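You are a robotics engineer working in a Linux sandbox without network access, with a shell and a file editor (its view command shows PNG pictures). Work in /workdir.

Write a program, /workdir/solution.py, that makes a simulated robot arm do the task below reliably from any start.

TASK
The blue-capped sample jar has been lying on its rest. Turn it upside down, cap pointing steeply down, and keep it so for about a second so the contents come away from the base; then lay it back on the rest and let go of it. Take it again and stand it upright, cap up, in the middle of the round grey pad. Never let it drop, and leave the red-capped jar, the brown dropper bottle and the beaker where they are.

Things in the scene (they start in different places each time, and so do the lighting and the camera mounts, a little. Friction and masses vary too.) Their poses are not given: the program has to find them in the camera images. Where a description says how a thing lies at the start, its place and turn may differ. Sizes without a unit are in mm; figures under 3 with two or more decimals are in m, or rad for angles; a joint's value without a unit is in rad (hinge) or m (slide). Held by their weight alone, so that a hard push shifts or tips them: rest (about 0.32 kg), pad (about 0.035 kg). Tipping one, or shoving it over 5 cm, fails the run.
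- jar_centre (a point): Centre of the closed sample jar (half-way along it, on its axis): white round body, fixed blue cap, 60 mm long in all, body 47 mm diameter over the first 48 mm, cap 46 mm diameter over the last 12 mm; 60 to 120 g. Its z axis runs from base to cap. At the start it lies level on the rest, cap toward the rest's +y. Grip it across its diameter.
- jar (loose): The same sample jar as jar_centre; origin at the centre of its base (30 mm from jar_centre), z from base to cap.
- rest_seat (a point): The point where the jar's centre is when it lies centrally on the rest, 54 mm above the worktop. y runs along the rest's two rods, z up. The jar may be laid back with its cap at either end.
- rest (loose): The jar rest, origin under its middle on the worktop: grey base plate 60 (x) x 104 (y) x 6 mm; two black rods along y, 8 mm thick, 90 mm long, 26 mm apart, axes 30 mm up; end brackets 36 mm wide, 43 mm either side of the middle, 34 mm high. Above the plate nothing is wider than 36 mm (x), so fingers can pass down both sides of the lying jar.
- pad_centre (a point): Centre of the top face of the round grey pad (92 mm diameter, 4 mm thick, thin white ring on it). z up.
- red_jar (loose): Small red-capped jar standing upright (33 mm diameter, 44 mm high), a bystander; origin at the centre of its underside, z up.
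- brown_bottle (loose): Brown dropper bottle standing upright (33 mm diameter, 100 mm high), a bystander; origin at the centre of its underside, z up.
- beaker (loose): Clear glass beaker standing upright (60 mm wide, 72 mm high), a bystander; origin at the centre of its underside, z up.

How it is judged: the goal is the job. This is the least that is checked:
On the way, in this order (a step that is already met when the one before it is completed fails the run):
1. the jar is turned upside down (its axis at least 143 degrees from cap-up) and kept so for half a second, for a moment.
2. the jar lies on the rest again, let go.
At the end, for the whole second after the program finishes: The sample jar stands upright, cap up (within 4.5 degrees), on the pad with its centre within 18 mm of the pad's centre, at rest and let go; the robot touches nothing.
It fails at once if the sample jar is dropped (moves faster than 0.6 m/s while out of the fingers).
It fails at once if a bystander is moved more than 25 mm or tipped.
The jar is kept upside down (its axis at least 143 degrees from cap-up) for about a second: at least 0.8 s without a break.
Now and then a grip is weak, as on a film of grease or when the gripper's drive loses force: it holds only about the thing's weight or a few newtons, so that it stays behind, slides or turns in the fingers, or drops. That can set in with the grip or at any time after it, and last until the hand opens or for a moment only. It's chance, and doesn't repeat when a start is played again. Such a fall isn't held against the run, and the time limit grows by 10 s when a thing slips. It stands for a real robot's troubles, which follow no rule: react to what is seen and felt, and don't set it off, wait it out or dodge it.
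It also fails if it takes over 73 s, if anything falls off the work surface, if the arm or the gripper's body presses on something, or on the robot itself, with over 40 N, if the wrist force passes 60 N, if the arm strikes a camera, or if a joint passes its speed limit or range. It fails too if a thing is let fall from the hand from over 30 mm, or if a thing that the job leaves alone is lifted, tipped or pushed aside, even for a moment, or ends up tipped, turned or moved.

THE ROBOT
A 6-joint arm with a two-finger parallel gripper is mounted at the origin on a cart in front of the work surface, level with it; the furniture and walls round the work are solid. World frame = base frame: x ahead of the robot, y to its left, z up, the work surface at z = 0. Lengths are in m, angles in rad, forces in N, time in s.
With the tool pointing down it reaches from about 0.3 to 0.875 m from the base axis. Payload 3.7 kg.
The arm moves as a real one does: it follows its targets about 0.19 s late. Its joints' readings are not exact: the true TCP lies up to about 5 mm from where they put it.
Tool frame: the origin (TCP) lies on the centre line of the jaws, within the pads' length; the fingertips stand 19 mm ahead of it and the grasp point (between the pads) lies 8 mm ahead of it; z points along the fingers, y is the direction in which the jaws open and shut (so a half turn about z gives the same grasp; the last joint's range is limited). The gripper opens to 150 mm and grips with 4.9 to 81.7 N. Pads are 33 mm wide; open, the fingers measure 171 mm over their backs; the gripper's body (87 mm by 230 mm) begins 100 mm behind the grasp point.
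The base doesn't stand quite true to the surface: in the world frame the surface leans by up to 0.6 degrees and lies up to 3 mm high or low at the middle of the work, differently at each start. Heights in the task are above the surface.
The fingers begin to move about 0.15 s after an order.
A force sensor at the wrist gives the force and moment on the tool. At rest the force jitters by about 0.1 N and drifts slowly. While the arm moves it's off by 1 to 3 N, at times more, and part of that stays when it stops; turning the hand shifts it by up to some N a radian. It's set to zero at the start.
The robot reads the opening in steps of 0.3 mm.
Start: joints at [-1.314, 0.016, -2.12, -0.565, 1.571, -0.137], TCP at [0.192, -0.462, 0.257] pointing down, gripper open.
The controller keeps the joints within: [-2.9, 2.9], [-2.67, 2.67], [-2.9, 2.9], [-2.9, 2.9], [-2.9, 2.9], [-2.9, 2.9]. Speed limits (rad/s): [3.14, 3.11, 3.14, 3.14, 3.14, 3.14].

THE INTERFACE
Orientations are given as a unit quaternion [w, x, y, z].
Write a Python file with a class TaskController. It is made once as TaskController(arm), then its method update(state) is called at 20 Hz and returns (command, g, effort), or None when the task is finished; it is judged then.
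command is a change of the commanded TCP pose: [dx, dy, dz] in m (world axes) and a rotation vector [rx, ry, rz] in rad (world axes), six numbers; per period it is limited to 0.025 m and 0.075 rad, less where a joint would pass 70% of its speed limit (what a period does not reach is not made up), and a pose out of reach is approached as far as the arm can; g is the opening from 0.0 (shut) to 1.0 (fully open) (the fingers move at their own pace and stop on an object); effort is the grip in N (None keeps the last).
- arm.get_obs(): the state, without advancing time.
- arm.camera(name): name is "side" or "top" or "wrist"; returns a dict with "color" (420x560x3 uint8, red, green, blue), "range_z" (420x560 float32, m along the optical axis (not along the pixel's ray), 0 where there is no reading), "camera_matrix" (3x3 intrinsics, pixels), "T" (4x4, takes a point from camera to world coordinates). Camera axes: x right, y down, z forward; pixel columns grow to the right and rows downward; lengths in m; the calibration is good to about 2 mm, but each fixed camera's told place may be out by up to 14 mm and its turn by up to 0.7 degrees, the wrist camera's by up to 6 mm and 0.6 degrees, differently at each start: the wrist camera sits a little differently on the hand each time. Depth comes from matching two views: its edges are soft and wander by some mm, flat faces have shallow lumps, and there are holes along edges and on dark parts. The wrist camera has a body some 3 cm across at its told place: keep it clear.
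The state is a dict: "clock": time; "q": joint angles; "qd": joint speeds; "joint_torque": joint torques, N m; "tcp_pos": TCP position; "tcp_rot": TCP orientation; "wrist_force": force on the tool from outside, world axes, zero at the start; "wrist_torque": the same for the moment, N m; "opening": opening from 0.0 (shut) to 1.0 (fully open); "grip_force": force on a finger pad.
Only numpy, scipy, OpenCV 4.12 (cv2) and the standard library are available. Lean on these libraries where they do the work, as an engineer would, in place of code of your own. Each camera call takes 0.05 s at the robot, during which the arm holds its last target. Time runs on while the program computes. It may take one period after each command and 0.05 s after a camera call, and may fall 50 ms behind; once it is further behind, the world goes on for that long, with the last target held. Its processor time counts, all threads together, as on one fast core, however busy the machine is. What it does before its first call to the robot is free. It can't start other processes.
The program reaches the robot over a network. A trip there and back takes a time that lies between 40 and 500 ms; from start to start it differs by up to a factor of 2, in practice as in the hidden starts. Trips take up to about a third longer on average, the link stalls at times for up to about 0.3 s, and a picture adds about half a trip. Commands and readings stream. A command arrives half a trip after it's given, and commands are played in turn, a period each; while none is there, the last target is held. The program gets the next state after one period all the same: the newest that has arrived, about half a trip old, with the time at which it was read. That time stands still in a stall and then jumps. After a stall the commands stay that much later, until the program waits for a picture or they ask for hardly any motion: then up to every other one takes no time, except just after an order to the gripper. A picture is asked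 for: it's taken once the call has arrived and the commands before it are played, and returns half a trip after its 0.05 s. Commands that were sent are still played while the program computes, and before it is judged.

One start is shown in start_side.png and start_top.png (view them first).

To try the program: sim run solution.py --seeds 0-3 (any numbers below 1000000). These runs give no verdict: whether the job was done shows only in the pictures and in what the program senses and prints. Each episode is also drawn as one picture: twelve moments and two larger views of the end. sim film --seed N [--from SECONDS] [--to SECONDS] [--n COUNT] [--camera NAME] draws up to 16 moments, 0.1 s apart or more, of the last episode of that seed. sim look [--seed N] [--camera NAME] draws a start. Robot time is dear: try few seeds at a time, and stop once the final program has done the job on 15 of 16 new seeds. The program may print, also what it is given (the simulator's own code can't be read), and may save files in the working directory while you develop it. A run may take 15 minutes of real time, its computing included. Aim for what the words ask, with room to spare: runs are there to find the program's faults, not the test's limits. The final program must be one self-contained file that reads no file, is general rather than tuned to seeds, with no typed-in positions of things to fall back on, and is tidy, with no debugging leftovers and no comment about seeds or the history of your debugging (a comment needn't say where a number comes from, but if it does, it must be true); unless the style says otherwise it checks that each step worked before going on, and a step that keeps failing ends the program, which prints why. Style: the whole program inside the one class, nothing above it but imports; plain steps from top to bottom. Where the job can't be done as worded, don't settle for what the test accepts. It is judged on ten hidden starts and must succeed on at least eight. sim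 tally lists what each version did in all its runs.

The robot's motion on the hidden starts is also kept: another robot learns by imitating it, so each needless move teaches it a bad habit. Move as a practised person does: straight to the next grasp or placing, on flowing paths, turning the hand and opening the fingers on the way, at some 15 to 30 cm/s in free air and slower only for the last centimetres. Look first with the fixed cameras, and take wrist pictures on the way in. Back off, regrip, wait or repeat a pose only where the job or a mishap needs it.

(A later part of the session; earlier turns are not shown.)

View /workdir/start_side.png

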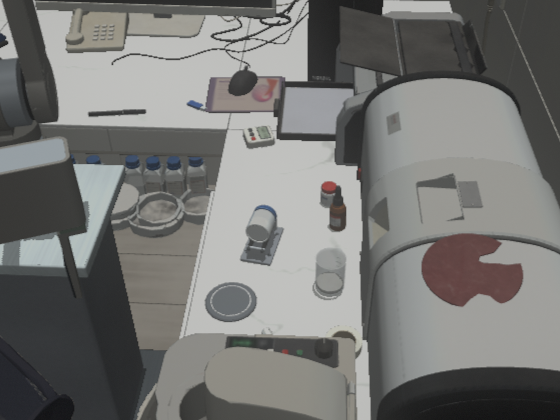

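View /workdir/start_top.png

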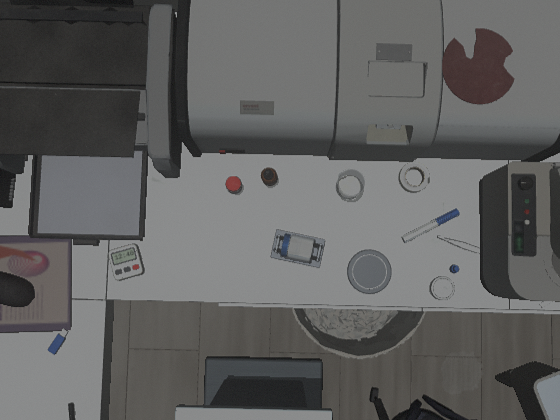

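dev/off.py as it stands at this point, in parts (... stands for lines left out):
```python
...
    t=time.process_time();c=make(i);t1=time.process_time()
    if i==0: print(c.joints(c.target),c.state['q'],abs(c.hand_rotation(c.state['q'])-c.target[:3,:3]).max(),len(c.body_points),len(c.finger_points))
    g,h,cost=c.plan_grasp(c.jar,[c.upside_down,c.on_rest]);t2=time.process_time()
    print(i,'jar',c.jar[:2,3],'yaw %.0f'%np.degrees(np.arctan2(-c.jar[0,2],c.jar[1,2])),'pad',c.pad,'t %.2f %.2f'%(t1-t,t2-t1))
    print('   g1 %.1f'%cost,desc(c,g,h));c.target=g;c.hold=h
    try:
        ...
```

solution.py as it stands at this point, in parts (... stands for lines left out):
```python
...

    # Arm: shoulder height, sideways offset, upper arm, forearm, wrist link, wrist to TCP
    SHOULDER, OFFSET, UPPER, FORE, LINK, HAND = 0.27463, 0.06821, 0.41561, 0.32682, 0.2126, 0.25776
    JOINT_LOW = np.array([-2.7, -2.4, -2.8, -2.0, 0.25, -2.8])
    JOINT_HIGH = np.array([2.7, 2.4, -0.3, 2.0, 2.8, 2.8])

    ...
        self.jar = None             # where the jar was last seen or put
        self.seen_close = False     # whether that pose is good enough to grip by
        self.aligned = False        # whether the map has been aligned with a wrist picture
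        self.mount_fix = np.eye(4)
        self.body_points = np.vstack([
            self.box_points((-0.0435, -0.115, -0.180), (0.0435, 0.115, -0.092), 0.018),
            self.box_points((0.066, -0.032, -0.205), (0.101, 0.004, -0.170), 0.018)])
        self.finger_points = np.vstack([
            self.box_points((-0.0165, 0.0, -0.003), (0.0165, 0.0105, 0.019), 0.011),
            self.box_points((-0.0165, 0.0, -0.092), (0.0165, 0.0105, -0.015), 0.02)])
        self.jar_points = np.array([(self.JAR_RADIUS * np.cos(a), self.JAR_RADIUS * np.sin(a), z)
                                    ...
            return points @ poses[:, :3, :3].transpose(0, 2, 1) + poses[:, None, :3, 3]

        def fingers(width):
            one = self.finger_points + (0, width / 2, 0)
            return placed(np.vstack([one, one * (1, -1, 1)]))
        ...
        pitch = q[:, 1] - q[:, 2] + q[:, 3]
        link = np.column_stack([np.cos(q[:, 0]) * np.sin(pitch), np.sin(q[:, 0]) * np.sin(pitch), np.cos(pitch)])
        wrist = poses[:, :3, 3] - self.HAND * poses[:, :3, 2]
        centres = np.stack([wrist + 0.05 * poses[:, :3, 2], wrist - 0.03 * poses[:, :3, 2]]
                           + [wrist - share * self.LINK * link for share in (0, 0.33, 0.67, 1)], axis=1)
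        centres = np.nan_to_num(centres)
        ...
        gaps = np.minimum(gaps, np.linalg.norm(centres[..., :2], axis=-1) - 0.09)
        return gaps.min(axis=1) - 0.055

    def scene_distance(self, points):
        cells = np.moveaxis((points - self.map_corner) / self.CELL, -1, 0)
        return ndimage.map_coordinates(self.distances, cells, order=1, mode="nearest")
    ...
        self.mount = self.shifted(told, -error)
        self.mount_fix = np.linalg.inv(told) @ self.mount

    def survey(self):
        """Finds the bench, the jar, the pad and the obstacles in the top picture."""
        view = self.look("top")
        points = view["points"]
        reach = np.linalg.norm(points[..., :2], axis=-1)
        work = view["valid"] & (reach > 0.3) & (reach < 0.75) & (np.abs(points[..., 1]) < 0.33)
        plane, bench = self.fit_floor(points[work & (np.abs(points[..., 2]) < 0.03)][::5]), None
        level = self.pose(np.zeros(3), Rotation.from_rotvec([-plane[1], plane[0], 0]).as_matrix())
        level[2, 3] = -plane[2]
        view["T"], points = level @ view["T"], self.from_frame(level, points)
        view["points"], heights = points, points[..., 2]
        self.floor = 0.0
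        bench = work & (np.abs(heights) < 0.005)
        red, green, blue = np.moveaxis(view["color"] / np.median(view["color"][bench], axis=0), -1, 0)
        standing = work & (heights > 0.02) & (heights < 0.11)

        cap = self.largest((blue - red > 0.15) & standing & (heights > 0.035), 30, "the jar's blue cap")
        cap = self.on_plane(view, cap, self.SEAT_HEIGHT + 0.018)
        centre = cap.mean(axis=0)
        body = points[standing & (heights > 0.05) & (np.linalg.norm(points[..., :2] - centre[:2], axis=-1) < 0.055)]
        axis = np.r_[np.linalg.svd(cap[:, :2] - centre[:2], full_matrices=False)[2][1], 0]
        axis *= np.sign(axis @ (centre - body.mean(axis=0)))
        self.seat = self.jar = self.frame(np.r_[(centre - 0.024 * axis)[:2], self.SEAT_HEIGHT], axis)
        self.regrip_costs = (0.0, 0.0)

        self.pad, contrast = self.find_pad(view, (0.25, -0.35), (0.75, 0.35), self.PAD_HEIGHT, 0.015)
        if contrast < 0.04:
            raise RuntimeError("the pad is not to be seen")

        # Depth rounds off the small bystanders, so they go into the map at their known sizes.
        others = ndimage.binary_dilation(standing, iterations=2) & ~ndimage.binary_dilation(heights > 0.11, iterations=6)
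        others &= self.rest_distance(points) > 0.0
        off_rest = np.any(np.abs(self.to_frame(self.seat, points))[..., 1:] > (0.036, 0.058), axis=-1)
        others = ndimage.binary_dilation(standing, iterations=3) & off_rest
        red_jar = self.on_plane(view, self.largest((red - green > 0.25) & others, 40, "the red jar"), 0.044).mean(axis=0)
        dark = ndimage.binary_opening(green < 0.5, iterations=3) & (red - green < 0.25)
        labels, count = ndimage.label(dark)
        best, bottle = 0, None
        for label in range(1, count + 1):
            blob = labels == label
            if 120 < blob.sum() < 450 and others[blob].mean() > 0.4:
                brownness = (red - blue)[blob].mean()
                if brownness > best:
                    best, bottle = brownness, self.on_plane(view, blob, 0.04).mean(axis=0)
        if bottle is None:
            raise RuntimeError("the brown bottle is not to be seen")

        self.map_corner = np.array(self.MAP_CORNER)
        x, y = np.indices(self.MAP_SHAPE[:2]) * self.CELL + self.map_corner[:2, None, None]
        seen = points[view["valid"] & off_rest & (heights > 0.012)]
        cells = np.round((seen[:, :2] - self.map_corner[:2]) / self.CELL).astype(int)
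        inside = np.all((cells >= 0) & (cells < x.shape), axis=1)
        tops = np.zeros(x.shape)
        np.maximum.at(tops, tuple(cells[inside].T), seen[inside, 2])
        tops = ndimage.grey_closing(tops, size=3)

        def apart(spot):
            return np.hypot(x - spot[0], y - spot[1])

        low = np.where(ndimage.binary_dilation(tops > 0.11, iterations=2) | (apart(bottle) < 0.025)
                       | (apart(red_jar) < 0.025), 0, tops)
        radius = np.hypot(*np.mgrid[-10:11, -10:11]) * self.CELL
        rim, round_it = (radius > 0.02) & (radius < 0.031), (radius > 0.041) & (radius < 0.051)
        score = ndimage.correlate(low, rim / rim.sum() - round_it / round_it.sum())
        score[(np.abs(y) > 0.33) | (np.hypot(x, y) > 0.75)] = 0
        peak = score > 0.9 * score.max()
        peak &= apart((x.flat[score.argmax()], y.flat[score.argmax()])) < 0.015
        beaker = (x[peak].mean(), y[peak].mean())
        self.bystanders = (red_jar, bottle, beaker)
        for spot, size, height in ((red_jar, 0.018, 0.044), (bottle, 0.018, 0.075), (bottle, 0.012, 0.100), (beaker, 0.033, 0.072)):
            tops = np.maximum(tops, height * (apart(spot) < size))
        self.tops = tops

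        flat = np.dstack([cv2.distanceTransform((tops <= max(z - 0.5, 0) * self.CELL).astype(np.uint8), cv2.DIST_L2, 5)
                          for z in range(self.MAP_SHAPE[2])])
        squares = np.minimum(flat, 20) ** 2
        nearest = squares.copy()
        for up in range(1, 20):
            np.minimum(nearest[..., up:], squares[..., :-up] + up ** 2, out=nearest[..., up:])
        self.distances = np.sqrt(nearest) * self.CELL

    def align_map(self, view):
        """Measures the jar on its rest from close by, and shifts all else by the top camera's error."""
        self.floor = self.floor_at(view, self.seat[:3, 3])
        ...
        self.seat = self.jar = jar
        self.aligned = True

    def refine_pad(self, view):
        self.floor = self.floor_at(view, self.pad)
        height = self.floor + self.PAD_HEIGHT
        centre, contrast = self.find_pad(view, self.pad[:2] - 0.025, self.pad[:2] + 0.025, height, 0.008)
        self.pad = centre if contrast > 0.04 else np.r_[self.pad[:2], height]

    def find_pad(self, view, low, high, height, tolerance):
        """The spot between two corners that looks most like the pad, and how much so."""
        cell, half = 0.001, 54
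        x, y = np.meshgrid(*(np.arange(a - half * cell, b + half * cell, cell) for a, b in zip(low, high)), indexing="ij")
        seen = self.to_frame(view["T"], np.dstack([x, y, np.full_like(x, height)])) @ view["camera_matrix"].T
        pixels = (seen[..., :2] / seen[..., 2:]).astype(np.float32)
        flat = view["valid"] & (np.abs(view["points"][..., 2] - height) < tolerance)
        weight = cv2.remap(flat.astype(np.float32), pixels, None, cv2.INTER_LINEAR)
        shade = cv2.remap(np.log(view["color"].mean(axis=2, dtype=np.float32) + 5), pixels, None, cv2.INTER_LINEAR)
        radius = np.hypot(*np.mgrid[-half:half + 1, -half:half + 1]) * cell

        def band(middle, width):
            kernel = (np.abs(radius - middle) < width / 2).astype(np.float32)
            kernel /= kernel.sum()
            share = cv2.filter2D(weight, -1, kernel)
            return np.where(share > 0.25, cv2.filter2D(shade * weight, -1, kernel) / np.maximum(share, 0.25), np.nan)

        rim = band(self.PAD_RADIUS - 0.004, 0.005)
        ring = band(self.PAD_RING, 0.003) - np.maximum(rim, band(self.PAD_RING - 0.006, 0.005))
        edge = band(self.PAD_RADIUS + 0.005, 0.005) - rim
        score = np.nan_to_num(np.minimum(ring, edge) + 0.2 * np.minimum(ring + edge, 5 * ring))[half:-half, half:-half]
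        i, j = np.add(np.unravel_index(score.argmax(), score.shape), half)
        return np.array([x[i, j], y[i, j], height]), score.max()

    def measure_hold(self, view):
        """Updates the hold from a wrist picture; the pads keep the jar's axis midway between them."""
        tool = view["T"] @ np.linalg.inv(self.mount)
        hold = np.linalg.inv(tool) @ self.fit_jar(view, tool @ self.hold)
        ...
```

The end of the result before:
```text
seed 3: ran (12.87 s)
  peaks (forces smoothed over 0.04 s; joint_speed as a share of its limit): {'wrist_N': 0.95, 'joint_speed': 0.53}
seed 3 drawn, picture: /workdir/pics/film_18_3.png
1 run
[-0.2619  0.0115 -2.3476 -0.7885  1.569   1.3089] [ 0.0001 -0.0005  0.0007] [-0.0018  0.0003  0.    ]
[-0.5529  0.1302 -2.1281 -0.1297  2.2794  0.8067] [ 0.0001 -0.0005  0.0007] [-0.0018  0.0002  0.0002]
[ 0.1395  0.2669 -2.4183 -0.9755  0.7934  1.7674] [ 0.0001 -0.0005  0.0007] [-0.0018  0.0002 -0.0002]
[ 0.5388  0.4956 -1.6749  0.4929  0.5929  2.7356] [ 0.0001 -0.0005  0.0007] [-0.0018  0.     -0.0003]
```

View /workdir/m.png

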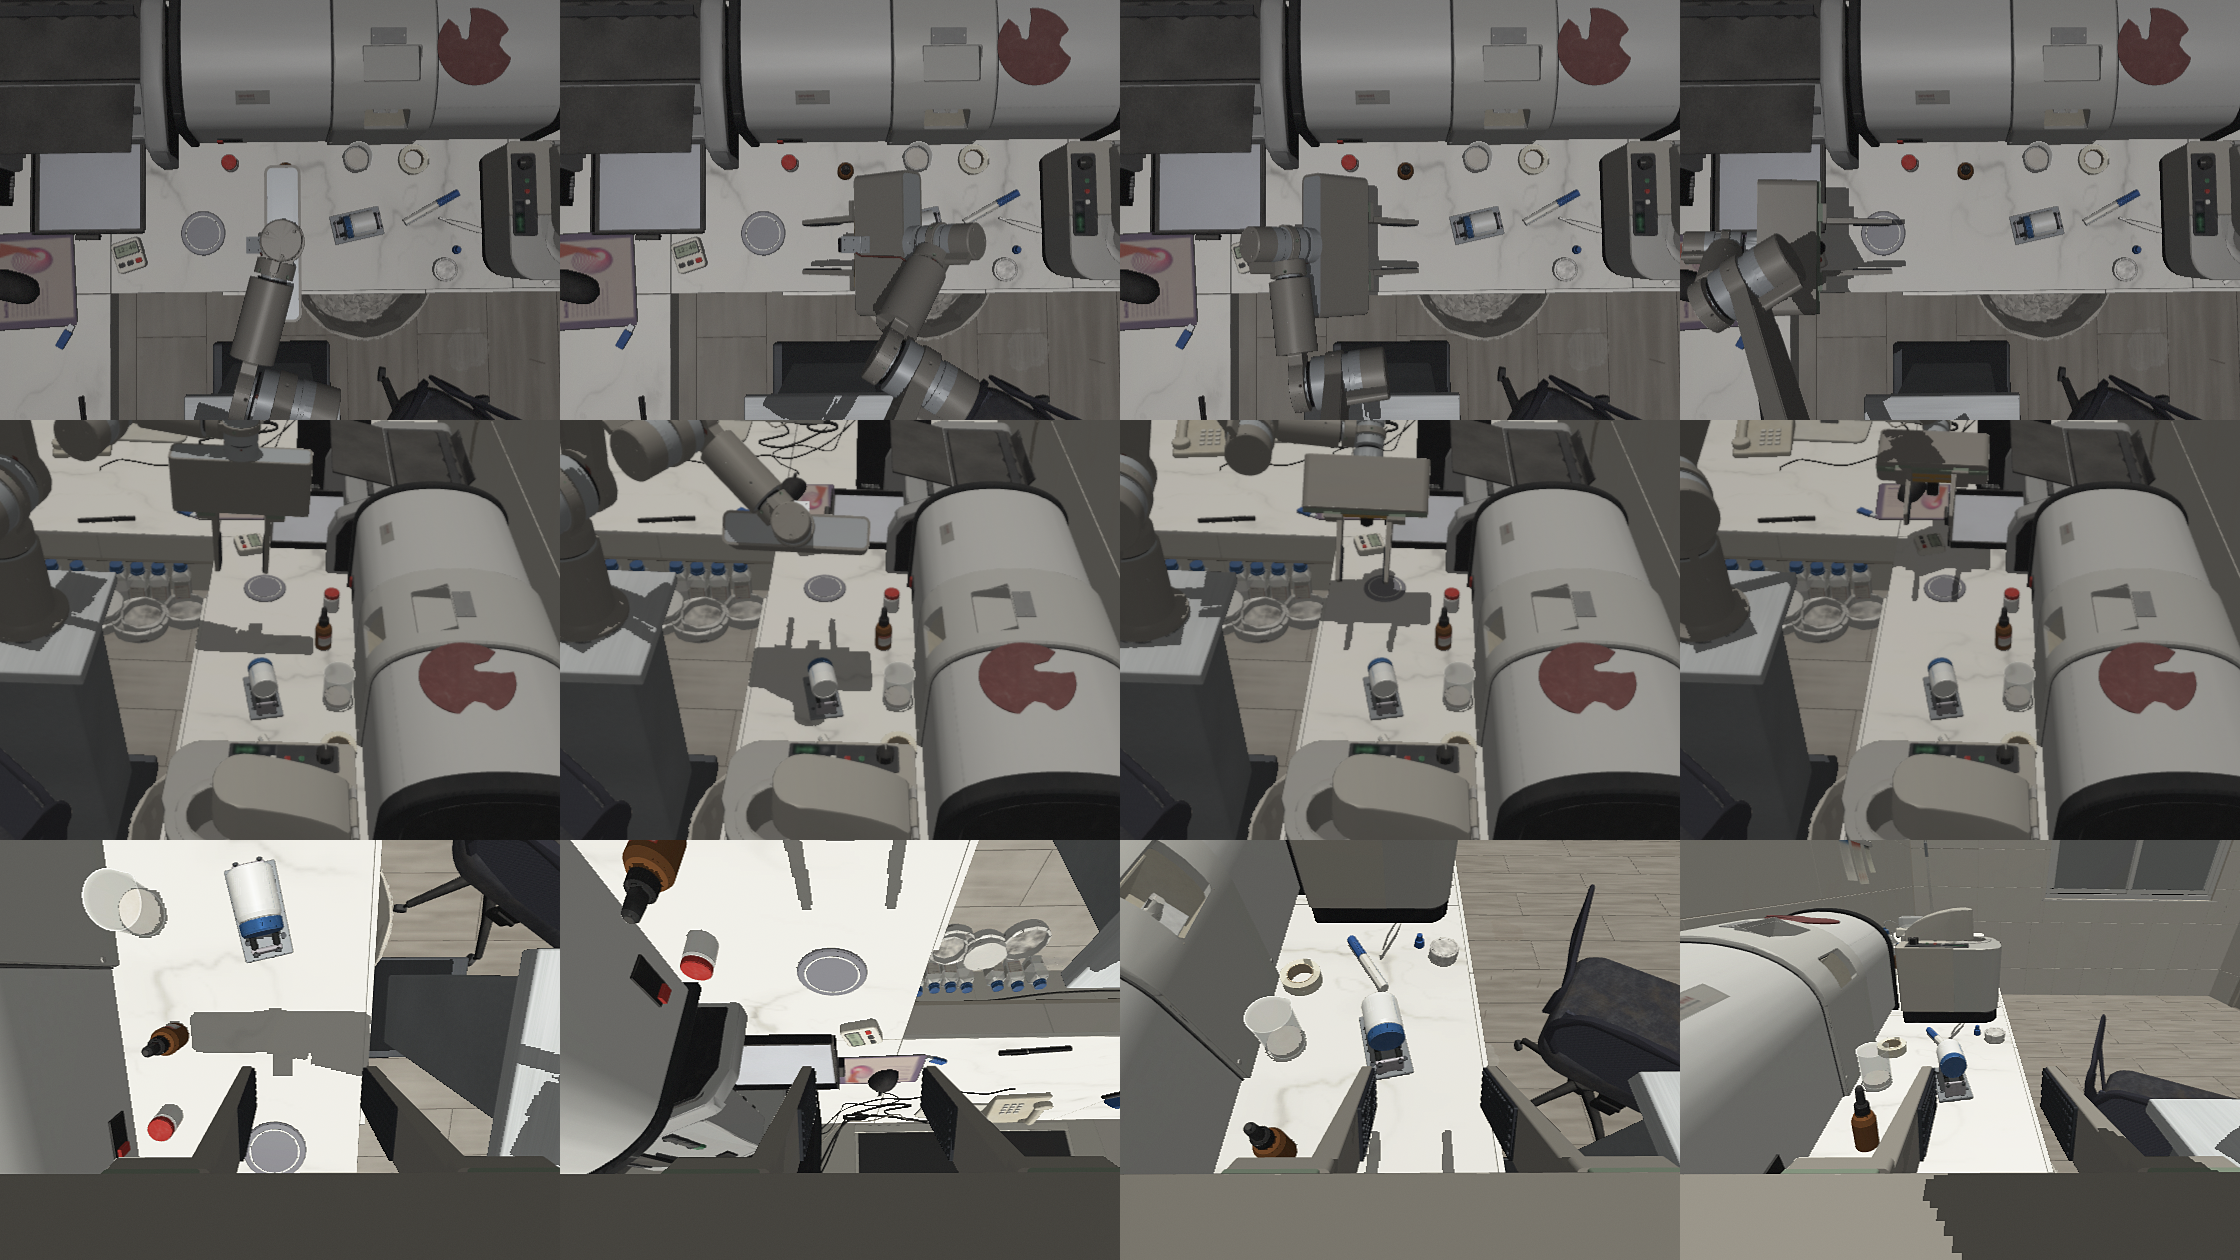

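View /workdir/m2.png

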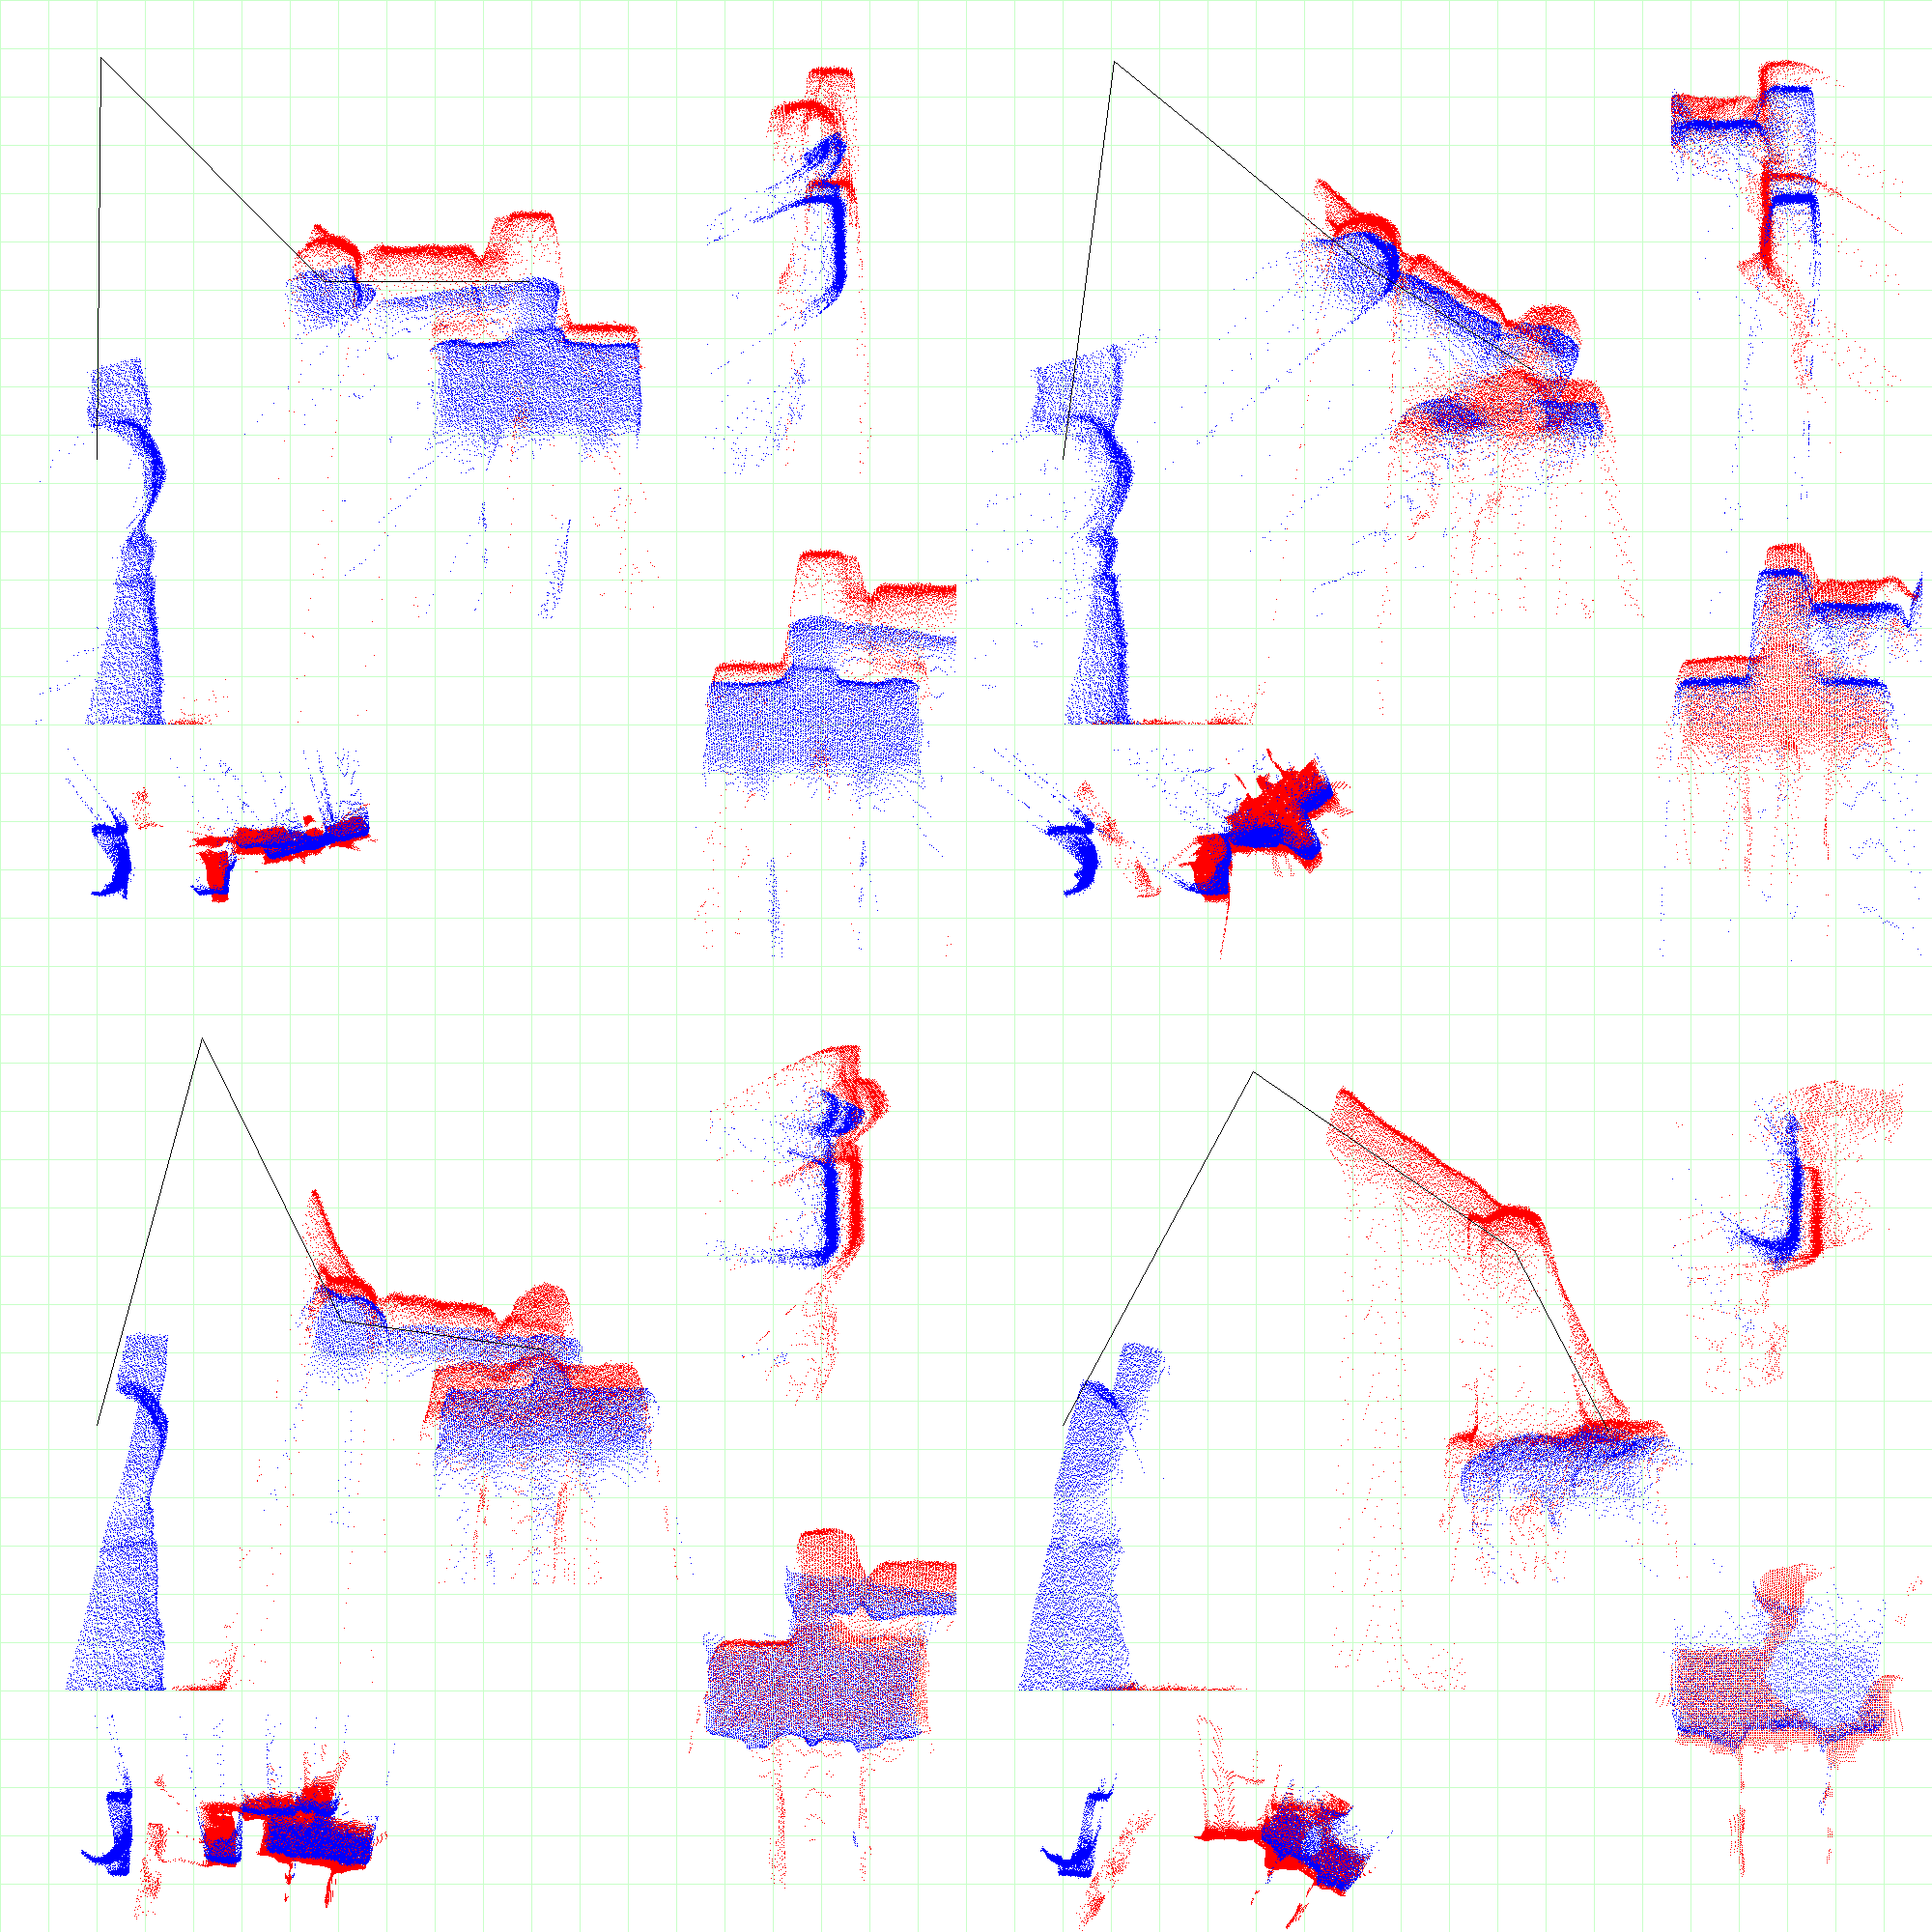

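```bash
cd /workdir; cat > dev/p1.py <<'E'
import re
s=open('/workdir/solution.py').read()
def between(a,b,new):
    global s
    i=s.index(a);j=s.index(b,i);s=s[:i]+new+s[j:]
def rep(a,b):
    global s
    assert s.count(a)==1,(a,s.count(a));s=s.replace(a,b)
rep("-2.8, -2.0, 0.25","-2.8, -2.4, 0.25")
between("        self.body_points = np","        self.finger_points",'''        self.body_points = np.vstack([
            self.box_points((-0.030, -0.115, -0.212), (0.030, 0.115, -0.108), 0.02),   # housing
            self.box_points((-0.020, -0.100, -0.092), (0.020, 0.100, -0.092), 0.02),   # finger slides
            self.box_points((0.045, -0.032, -0.205), (0.101, 0.018, -0.170), 0.025)])  # wrist camera
''')
between("        centres = np.stack([wrist + 0.05","    def scene_distance",'''        across = np.column_stack([np.sin(q[:, 0]), -np.cos(q[:, 0]), np.zeros(len(q))])
        centres = np.stack([wrist - 0.05 * poses[:, :3, 2]]
                           + [wrist - share * self.LINK * link for share in (0, 0.25, 0.5, 0.75)]
                           + [wrist - self.LINK * link + out * across for out in (0, 0.055, 0.11)], axis=1)
        centres = np.nan_to_num(centres)
        gaps = np.minimum(self.scene_distance(centres), centres[..., 2])
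        gaps = np.minimum(gaps, np.linalg.norm(centres[..., :2], axis=-1) - 0.08)
        return gaps.min(axis=1) - 0.048

''')
between("    def survey(self):","    def align_map",'''    def survey(self):
        """Finds the bench, the jar, the pad and the obstacles in the top picture."""
        view = self.look("top")
        points = view["points"]
        reach = np.hypot(points[..., 0], points[..., 1])
        work = view["valid"] & (reach > 0.3) & (reach < 0.75) & (np.abs(points[..., 1]) < 0.33)

        # Level the picture on the bench.
        a, b, c = self.fit_plane(points[work & (np.abs(points[..., 2]) < 0.03)][::10])
        level = self.pose(-c * self.UP, Rotation.from_rotvec([-b, a, 0]).as_matrix())
        view["T"], view["points"] = level @ view["T"], self.from_frame(level, points)
        view["heights"] = heights = cv2.medianBlur(np.float32(view["points"][..., 2] * view["valid"]), 5)
        bench_color = np.median(view["color"][work & (np.abs(heights) < 0.005)], axis=0)
        view["shades"] = np.moveaxis(view["color"] / np.float32(bench_color), -1, 0)
        standing = work & (heights > 0.02) & (heights < 0.11)
        self.floor = 0.0

        # The blue cap shows as a band across one end of the jar.
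        red, _, blue = view["shades"]
        cap = self.largest((blue - red > 0.15) & standing & (heights > 0.035), 30, "the jar's blue cap")
        cap = self.on_plane(view, cap, self.SEAT_HEIGHT + 0.018)
        centre = cap.mean(axis=0)
        high = view["points"][standing & (heights > 0.05)]
        body = high[np.linalg.norm(high - centre, axis=1) < 0.055]
        axis = np.r_[np.linalg.svd(cap[:, :2] - centre[:2], full_matrices=False)[2][1], 0]
        axis *= np.sign(axis @ (centre - body.mean(axis=0)))
        self.seat = self.jar = self.frame(np.r_[(centre - 0.024 * axis)[:2], self.SEAT_HEIGHT], axis)

        bare = view["points"][work & (np.abs(heights) < 0.008)][:, :2]
        self.pad, likeness = self.find_pad(view, bare.min(axis=0), bare.max(axis=0), 0.002, 0.02)
        if likeness < 0.4:
            raise RuntimeError("the pad is not to be seen")

        off_rest = np.any(np.abs(self.to_frame(self.seat, view["points"]))[..., 1:] > (0.036, 0.058), axis=-1)
        self.map_obstacles(view, view["valid"] & off_rest & (heights > 0.014), standing & off_rest)

    def map_obstacles(self, view, solid, standing):
        """Builds a table of distances to everything on the bench but the jar and its rest."""
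        self.map_corner = np.array(self.MAP_CORNER)
        x, y = np.indices(self.MAP_SHAPE[:2]) * self.CELL + self.map_corner[:2, None, None]
        cells = np.round((view["points"][solid][:, :2] - self.map_corner[:2]) / self.CELL).astype(int)
        inside = np.all((cells >= 0) & (cells < x.shape), axis=1)
        tops = np.zeros(x.shape)
        np.maximum.at(tops, tuple(cells[inside].T), view["heights"][solid][inside])
        tops = ndimage.grey_closing(tops, size=3)

        def apart(spot):
            return np.hypot(x - spot[0], y - spot[1])

        # Depth rounds off the small bystanders, so they are found and entered at their known sizes.
        red, green, blue = view["shades"]
        standing = ndimage.binary_dilation(standing, iterations=3)
        red_cap = self.largest((red - green > 0.25) & standing, 40, "the red-capped jar")
        red_jar = self.on_plane(view, red_cap, 0.044).mean(axis=0)
        dark, _ = ndimage.label(ndimage.binary_opening((green < 0.5) & (red - green < 0.25), iterations=3))
        sizes = np.bincount(dark.ravel())
        brown = np.bincount(dark.ravel(), ((red - blue) * standing).ravel()) * (sizes < 450)
        if brown.max() < 5:
            raise RuntimeError("the brown bottle is not to be seen")
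        bottle = self.on_plane(view, dark == brown.argmax(), 0.04).mean(axis=0)
        known = ndimage.binary_dilation(tops > 0.11, iterations=2) | (np.minimum(apart(bottle), apart(red_jar)) < 0.025)
        radius = np.hypot(*np.mgrid[-10:11, -10:11]) * self.CELL
        rim, beyond = (radius > 0.02) & (radius < 0.031), (radius > 0.041) & (radius < 0.051)
        ring = cv2.filter2D(tops * ~known, -1, rim / rim.sum() - beyond / beyond.sum()) * (np.abs(y) < 0.33)
        beaker = x.flat[ring.argmax()], y.flat[ring.argmax()]
        for spot, size, height in ((red_jar, 0.018, 0.044), (bottle, 0.018, 0.075), (bottle, 0.012, 0.100),
                                   (beaker, 0.033, 0.072)):
            tops = np.maximum(tops, height * (apart(spot) < size))
        self.tops = tops

        # Distances within each level first, then from the levels below.
        levels = np.array([cv2.distanceTransform(np.uint8(tops <= max(z - 0.5, 0) * self.CELL), cv2.DIST_L2, 5)
                           for z in range(self.MAP_SHAPE[2])])
        squares = np.minimum(levels, 20) ** 2
        nearest = squares.copy()
        for up in range(1, 20):
            np.minimum(nearest[up:], squares[:-up] + up ** 2, out=nearest[up:])
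        self.distances = np.moveaxis(np.sqrt(nearest) * self.CELL, 0, -1)

''')
between("    def refine_pad","    def measure_hold",'''    def refine_pad(self, view):
        """Corrects the pad's height and, unless the hand hides it, its place."""
        self.floor = self.floor_at(view, self.pad)
        self.pad[2] = self.floor + self.PAD_HEIGHT
        centre, likeness = self.find_pad(view, self.pad[:2] - 0.025, self.pad[:2] + 0.025, 0.001, 0.008)
        if likeness > 0.4:
            self.pad = centre

    def find_pad(self, view, low, high, cell, flatness):
        """The spot between two corners that looks most like the pad from above, and how much (0 to 1)."""
        height, half = self.floor + self.PAD_HEIGHT, round(0.054 / cell)
        x, y = np.meshgrid(*(np.arange(a - half * cell, b + half * cell, cell) for a, b in zip(low, high)),
                           indexing="ij")
        seen = self.to_frame(view["T"], np.dstack([x, y, np.full_like(x, height)])) @ view["camera_matrix"].T
        pixels = np.float32(seen[..., :2] / seen[..., 2:])
        flat = view["valid"] & (np.abs(view["points"][..., 2] - height) < flatness)
        weight = cv2.remap(np.float32(flat), pixels, None, cv2.INTER_LINEAR)
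        shade = cv2.remap(np.log(np.float32(view["color"][..., 1]) + 5), pixels, None, cv2.INTER_LINEAR)
        radius = np.hypot(*np.mgrid[-half:half + 1, -half:half + 1]) * cell
        model = np.float32((radius > self.PAD_RADIUS) | (np.abs(radius - self.PAD_RING) < 0.0012))

        def blur(image, sigma=0.003):
            return cv2.GaussianBlur(image, None, sigma / cell)

        edges = np.clip(shade - blur(shade * weight) / (blur(weight) + 1e-3), -0.08, 0.08) * weight
        edges += np.float32(0.01 * (np.indices(edges.shape).sum(axis=0) % 2) - 0.005)
        score = cv2.matchTemplate(edges, blur(model, 0.0008) - blur(model), cv2.TM_CCORR_NORMED)
        i, j = np.add(np.unravel_index(score.argmax(), score.shape), half)
        self.likeness = score.max(), np.where(ndimage.maximum_filter(score == score.max(), 21), 0, score).max()
        return np.array([x[i, j], y[i, j], height]), score.max()

''')
s=s.replace("        edges += np.float32(0.01 * (np.indices(edges.shape).sum(axis=0) % 2) - 0.005)\n","")
s=s.replace("fit_floor","fit_plane")
rep("        self.mount_fix = np.eye(4)\n","        self.mount_fix = np.eye(4)\n        self.regrip_costs = (0.0, 0.0)\n")
open('/workdir/solution.py','w').write(s)
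E
python3 dev/p1.py; sed -i "s/'pad',c.pad,'t/'pad',c.pad,np.round(c.likeness,2),'t/" dev/off.py; export OMP_NUM_THREADS=1 OPENBLAS_NUM_THREADS=1; python3 dev/off.py; cd dev; python3 -c "
from off import *
import cProfile,pstats
make(0)
cProfile.run('make(1)','/tmp/p');pstats.Stats('/tmp/p').sort_stats('tottime').print_stats(12)" | tail -20
```

View /workdir/m.png

```text
[-1.3138  0.0162 -2.1205 -0.5643  1.5708 -0.1368] [-1.3138  0.0162 -2.1205 -0.5643  1.5708 -0.1368] 6.87817858224804e-16 321 54
0 jar [ 0.4605 -0.0664] yaw -10 pad [ 0.5879 -0.028   0.004 ] [0.57 0.14] t 0.39 0.08
   g1 4.1 lean 35 roll   0 room 1.20 q [-0.6  0.5 -2.4 -1.   2.1  1.1] slant 35 side -1 depth 7
   inv lean 45 roll  -1 room 2.08 q [ 0.1  0.5 -2.4 -1.1  0.8  1.9] [0.0011 0.0089 0.0492]
   g2 4.1 lean 60 roll   0 room 2.04 q [ 0.2  0.6 -2.2 -0.7  0.6  2.2] slant -60 side -1 depth 10 t 0.15
   pad lean 30 roll   0 room 0.82 q [-0.4  0.9 -2.3 -1.9  2.   2. ]
1 jar [ 0.5586 -0.1471] yaw 26 pad [0.4913 0.1396 0.004 ] [0.54 0.11] t 0.24 0.19
   g1 8.9 lean 32 roll -25 room 0.75 q [-0.6  0.6 -2.1 -1.   2.1  0.4] slant 20 side -1 depth 16
   inv lean 60 roll   1 room 1.17 q [ 0.   1.1 -2.3 -2.3  0.6  0.9] [-0.0014  0.0208  0.0444]
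   flipped
   g2 10.2 lean 32 roll -25 room 0.76 q [-0.6  0.6 -2.1 -1.   2.1  0.4] slant -20 side 1 depth 17 t 0.06
   pad lean 70 roll   0 room 0.69 q [ 0.7  1.1 -2.3 -1.7  0.4  1.7]
2 jar [0.5104 0.1058] yaw -8 pad [ 0.4646 -0.1391  0.004 ] [0.57 0.15] t 0.16 0.05
   g1 4.4 lean 35 roll   0 room 2.08 q [-0.2  0.6 -2.4 -1.4  2.2  1.5] slant 35 side -1 depth 7
   inv lean 46 roll  -4 room 1.63 q [ 0.4  0.6 -2.3 -1.1  0.8  1.8] [-0.001   0.0087  0.0491]
   g2 4.9 lean 38 roll -15 room 1.15 q [ 0.4  0.6 -2.2 -1.2  0.9  2.2] slant -35 side -1 depth 18 t 0.06
   pad lean 55 roll   0 room 1.40 q [-0.9  1.  -2.7 -2.   2.5  1.5]
3 jar [ 0.4923 -0.2147] yaw 9 pad [0.4828 0.1061 0.004 ] [0.46 0.14] t 0.19 0.08
   g1 4.1 lean 35 roll   0 room 1.30 q [-0.7  0.6 -1.9 -0.4  1.9  0.6] slant 35 side -1 depth 7
   inv lean 46 roll   3 room 1.39 q [-0.2  0.6 -2.3 -1.3  0.8  1.5] [0.0005 0.0088 0.0492]
   g2 3.1 lean 40 roll   5 room 0.99 q [-0.2  0.9 -2.4 -2.   0.9  1.1] slant -40 side -1 depth 10 t 0.04
   pad lean 50 roll   0 room 1.59 q [-0.4  0.9 -2.6 -1.7  2.4  1.4]
4 jar [0.4217 0.0471] yaw -9 pad [ 0.5709 -0.15    0.004 ] [0.5  0.15] t 0.17 0.05
   g1 4.4 lean 40 roll   0 room 2.08 q [-0.5  0.5 -2.6 -1.3  2.2  1.2] slant 40 side -1 depth 7
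   inv lean 41 roll  -3 room 2.08 q [ 0.4  0.4 -2.6 -1.3  0.9  1.8] [-0.0004  0.0089  0.05  ]
   g2 4.9 lean 55 roll   0 room 1.57 q [ 0.4  0.5 -2.2 -0.5  0.8 -0.8] slant -55 side 1 depth 10 t 0.19
   pad lean 35 roll   0 room 0.84 q [-0.2  1.1 -2.3 -2.3  1.2  0.6]
5 jar [ 0.4263 -0.2429] yaw 1 pad [0.562  0.0039 0.004 ] [0.55 0.14] t 0.26 0.11
   g1 4.3 lean 25 roll   0 room 1.25 q [-0.8  0.5 -2.1 -0.7  1.9  0.7] slant 25 side -1 depth 7
   inv lean 55 roll   3 room 2.08 q [-0.2  0.7 -2.4 -1.4  0.6  1.7] [0.0016 0.0085 0.0476]
   g2 3.0 lean 40 roll   5 room 0.99 q [-0.3  0.9 -2.5 -2.1  0.9  1.1] slant -40 side -1 depth 10 t 0.09
   pad lean 50 roll   0 room 0.98 q [-0.5  1.1 -2.4 -2.2  2.4  1.9]
6 jar [ 0.4186 -0.0118] yaw -4 pad [ 0.4886 -0.15    0.004 ] [0.57 0.12] t 0.33 0.12
   g1 5.8 lean 36 roll -10 room 0.97 q [-0.6  0.5 -2.7 -1.4  2.2  0.9] slant 35 side -1 depth 16
   inv lean 45 roll  -2 room 2.08 q [ 0.3  0.5 -2.6 -1.5  0.8  1.7] [0.0005 0.0201 0.0483]
   g2 3.2 lean 40 roll  -5 room 0.99 q [ 0.2  0.6 -2.6 -1.4  0.9  2. ] slant -40 side -1 depth 10 t 0.06
   pad lean 50 roll   0 room 1.37 q [-0.9  0.8 -2.5 -1.5  2.4  1.3]
7 jar [ 0.4734 -0.1401] yaw 4 pad [ 0.5615 -0.0296  0.004 ] [0.58 0.13] t 0.25 0.09
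   g1 4.6 lean 35 roll   0 room 0.84 q [-0.7  0.5 -2.1 -0.6  2.   0.7] slant 35 side -1 depth 7
   inv lean 45 roll   2 room 1.34 q [-0.   0.5 -2.3 -1.1  0.8  1.7] [0.0008 0.0089 0.0492]
   g2 3.1 lean 50 roll   5 room 0.96 q [-0.   0.9 -2.4 -1.7  0.7  1.5] slant -50 side -1 depth 10 t 0.12
   pad lean 40 roll   0 room 0.96 q [-0.5  0.8 -2.3 -1.5  2.3  1.5]
8 jar [0.5131 0.1373] yaw 19 pad [ 0.6015 -0.128   0.004 ] [0.5  0.15] t 0.25 0.10
   g1 4.4 lean 30 roll  -5 room 0.97 q [-0.1  0.6 -2.3 -1.1  2.1  1.1] slant 30 side -1 depth 7
   inv lean 50 roll  -1 room 1.65 q [ 0.5  0.6 -2.3 -1.3  0.7  1.7] [-0.003   0.0083  0.0485]
   g2 3.6 lean 55 roll  -0 room 0.93 q [ 0.5  0.7 -2.2 -1.1  0.6  1.9] slant -55 side -1 depth 10 t 0.16
   pad lean 35 roll   0 room 0.91 q [-0.4  1.1 -2.3 -2.4  1.9  2.7]
9 jar [ 0.4902 -0.0563] yaw 20 pad [0.5358 0.09   0.004 ] [0.51 0.14] t 0.27 0.08
   g1 4.1 lean 35 roll   0 room 1.24 q [-0.5  0.5 -2.  -0.5  2.   0.7] slant 35 side -1 depth 7
   inv lean 46 roll   3 room 2.08 q [ 0.1  0.5 -2.3 -1.1  0.8  1.7] [-0.0011  0.0088  0.0492]
   g2 3.2 lean 40 roll   5 room 0.99 q [ 0.1  0.8 -2.5 -1.9  0.9  1.2] slant -40 side -1 depth 10 t 0.07
   pad lean 50 roll   0 room 0.97 q [-0.3  1.1 -2.5 -2.2  2.4  1.8]
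10 jar [ 0.5378 -0.0603] yaw -5 pad [ 0.4414 -0.1517  0.004 ] [0.63 0.13] t 0.28 0.11
   g1 4.5 lean 30 roll  -5 room 0.91 q [-0.5  0.6 -2.3 -1.1  2.1  1.1] slant 30 side -1 depth 7
   inv lean 50 roll  -2 room 0.99 q [ 0.1  0.7 -2.3 -1.3  0.7  1.7] [0.0003 0.0088 0.0484]
   g2 4.6 lean 31 roll -10 room 0.98 q [ 0.   0.7 -2.3 -1.6  1.   1.7] slant -30 side -1 depth 18 t 0.10
   pad lean 60 roll   0 room 1.22 q [-1.   1.1 -2.7 -2.1  2.6  1.4]
11 jar [ 0.5279 -0.04  ] yaw -9 pad [ 0.4236 -0.222   0.004 ] [0.57 0.15] t 0.28 0.12
   g1 6.5 lean 46 roll -10 room 0.82 q [-0.6  0.6 -2.3 -1.1  2.3  1. ] slant 45 side -1 depth 16
   inv lean 35 roll  -2 room 0.99 q [ 0.1  0.5 -2.3 -1.3  1.   1.6] [0.0025 0.02   0.0519]
   g2 6.3 lean 47 roll -15 room 0.65 q [ 0.2  0.7 -2.3 -1.3  0.8  2.1] slant -45 side -1 depth 19 t 0.09
   pad lean 45 roll   0 room 1.07 q [-1.1  1.  -2.7 -2.2  2.4  1.7]
12 jar [ 0.4176 -0.259 ] yaw -4 pad [0.5566 0.122  0.004 ] [0.48 0.15] t 0.18 0.09
   g1 4.6 lean 20 roll   0 room 1.13 q [-0.8  0.5 -2.2 -0.9  1.8  0.8] slant 20 side -1 depth 7
   inv lean 60 roll   2 room 2.08 q [-0.2  0.7 -2.4 -1.5  0.5  1.6] [0.0018 0.0082 0.0469]
   g2 2.9 lean 40 roll   5 room 0.99 q [-0.3  0.9 -2.5 -1.9  0.9  1.2] slant -40 side -1 depth 10 t 0.07
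   pad lean 50 roll   0 room 0.99 q [-0.3  1.1 -2.4 -2.3  2.4  2. ]
13 jar [ 0.4737 -0.0702] yaw 1 pad [0.5437 0.0501 0.004 ] [0.56 0.17] t 0.23 0.07
   g1 4.3 lean 40 roll   5 room 0.93 q [-0.6  0.5 -2.1 -0.5  2.1  0.9] slant 40 side -1 depth 7
   inv lean 40 roll   1 room 2.08 q [ 0.1  0.5 -2.4 -1.1  0.9  1.8] [-0.0001  0.009   0.05  ]
   g2 3.0 lean 45 roll   5 room 0.97 q [ 0.1  0.7 -2.4 -1.3  0.8  1.7] slant -45 side -1 depth 10 t 0.05
   pad lean 45 roll   0 room 1.05 q [-0.4  1.  -2.5 -2.   2.3  1.8]
14 jar [ 0.5754 -0.0843] yaw 23 pad [0.5475 0.136  0.004 ] [0.57 0.14] t 0.23 0.18
   g1 8.9 lean 29 roll -25 room 0.91 q [-0.5  0.7 -2.3 -1.4  2.1  0.6] slant 15 side -1 depth 16
   inv lean 65 roll  -0 room 1.14 q [ 0.1  1.2 -2.2 -2.4  0.5  1. ] [-0.0018  0.0194  0.0428]
   flipped
   g2 12.8 lean 32 roll -25 room 0.47 q [-0.5  0.6 -2.2 -1.2  2.1  0.6] slant -20 side 1 depth 17 t 0.08
   pad lean 70 roll   0 room 0.67 q [ 0.6  1.3 -2.1 -2.2  0.4  1.2]
15 jar [0.5538 0.002 ] yaw -9 pad [ 0.4537 -0.0918  0.004 ] [0.45 0.14] t 0.21 0.25
   g1 10.9 lean 35 roll  -5 room 0.48 q [-0.4  0.6 -2.3 -1.3  2.2  1.3] slant 35 side -1 depth 7
   inv lean 46 roll  -4 room 0.97 q [ 0.2  0.7 -2.3 -1.5  0.8  1.5] [-0.0005  0.0087  0.0492]
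   g2 6.2 lean 36 roll -20 room 0.71 q [ 0.2  0.8 -2.3 -1.7  1.   1.9] slant -30 side -1 depth 18 t 0.10
   pad lean 60 roll   0 room 1.42 q [-0.9  0.8 -2.6 -1.6  2.6  1.2]
         5745 function calls in 0.184 seconds

   Ordered by: internal time
   List reduced from 339 to 12 due to restriction <12>

   ncalls  tottime  percall  cumtime  percall filename:lineno(function)
        1    0.042    0.042    0.089    0.089 /workdir/solution.py:543(map_obstacles)
        3    0.017    0.006    0.017    0.006 /workdir/solution.py:793(from_frame)
        1    0.015    0.015    0.156    0.156 /workdir/solution.py:507(survey)
       70    0.013    0.000    0.013    0.000 {distanceTransform}
        5    0.009    0.002    0.009    0.002 {built-in method scipy.ndimage._nd_image.binary_erosion}
      171    0.008    0.000    0.008    0.000 {method 'reduce' of 'numpy.ufunc' objects}
        3    0.007    0.002    0.007    0.002 /workdir/solution.py:789(to_frame)
        1    0.007    0.007    0.007    0.007 {method 'at' of 'numpy.ufunc' objects}
        2    0.007    0.004    0.025    0.013 /workdir/solution.py:477(look)
        1    0.005    0.005    0.005    0.005 {filter2D}
        1    0.005    0.005    0.016    0.016 /workdir/solution.py:609(find_pad)
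```

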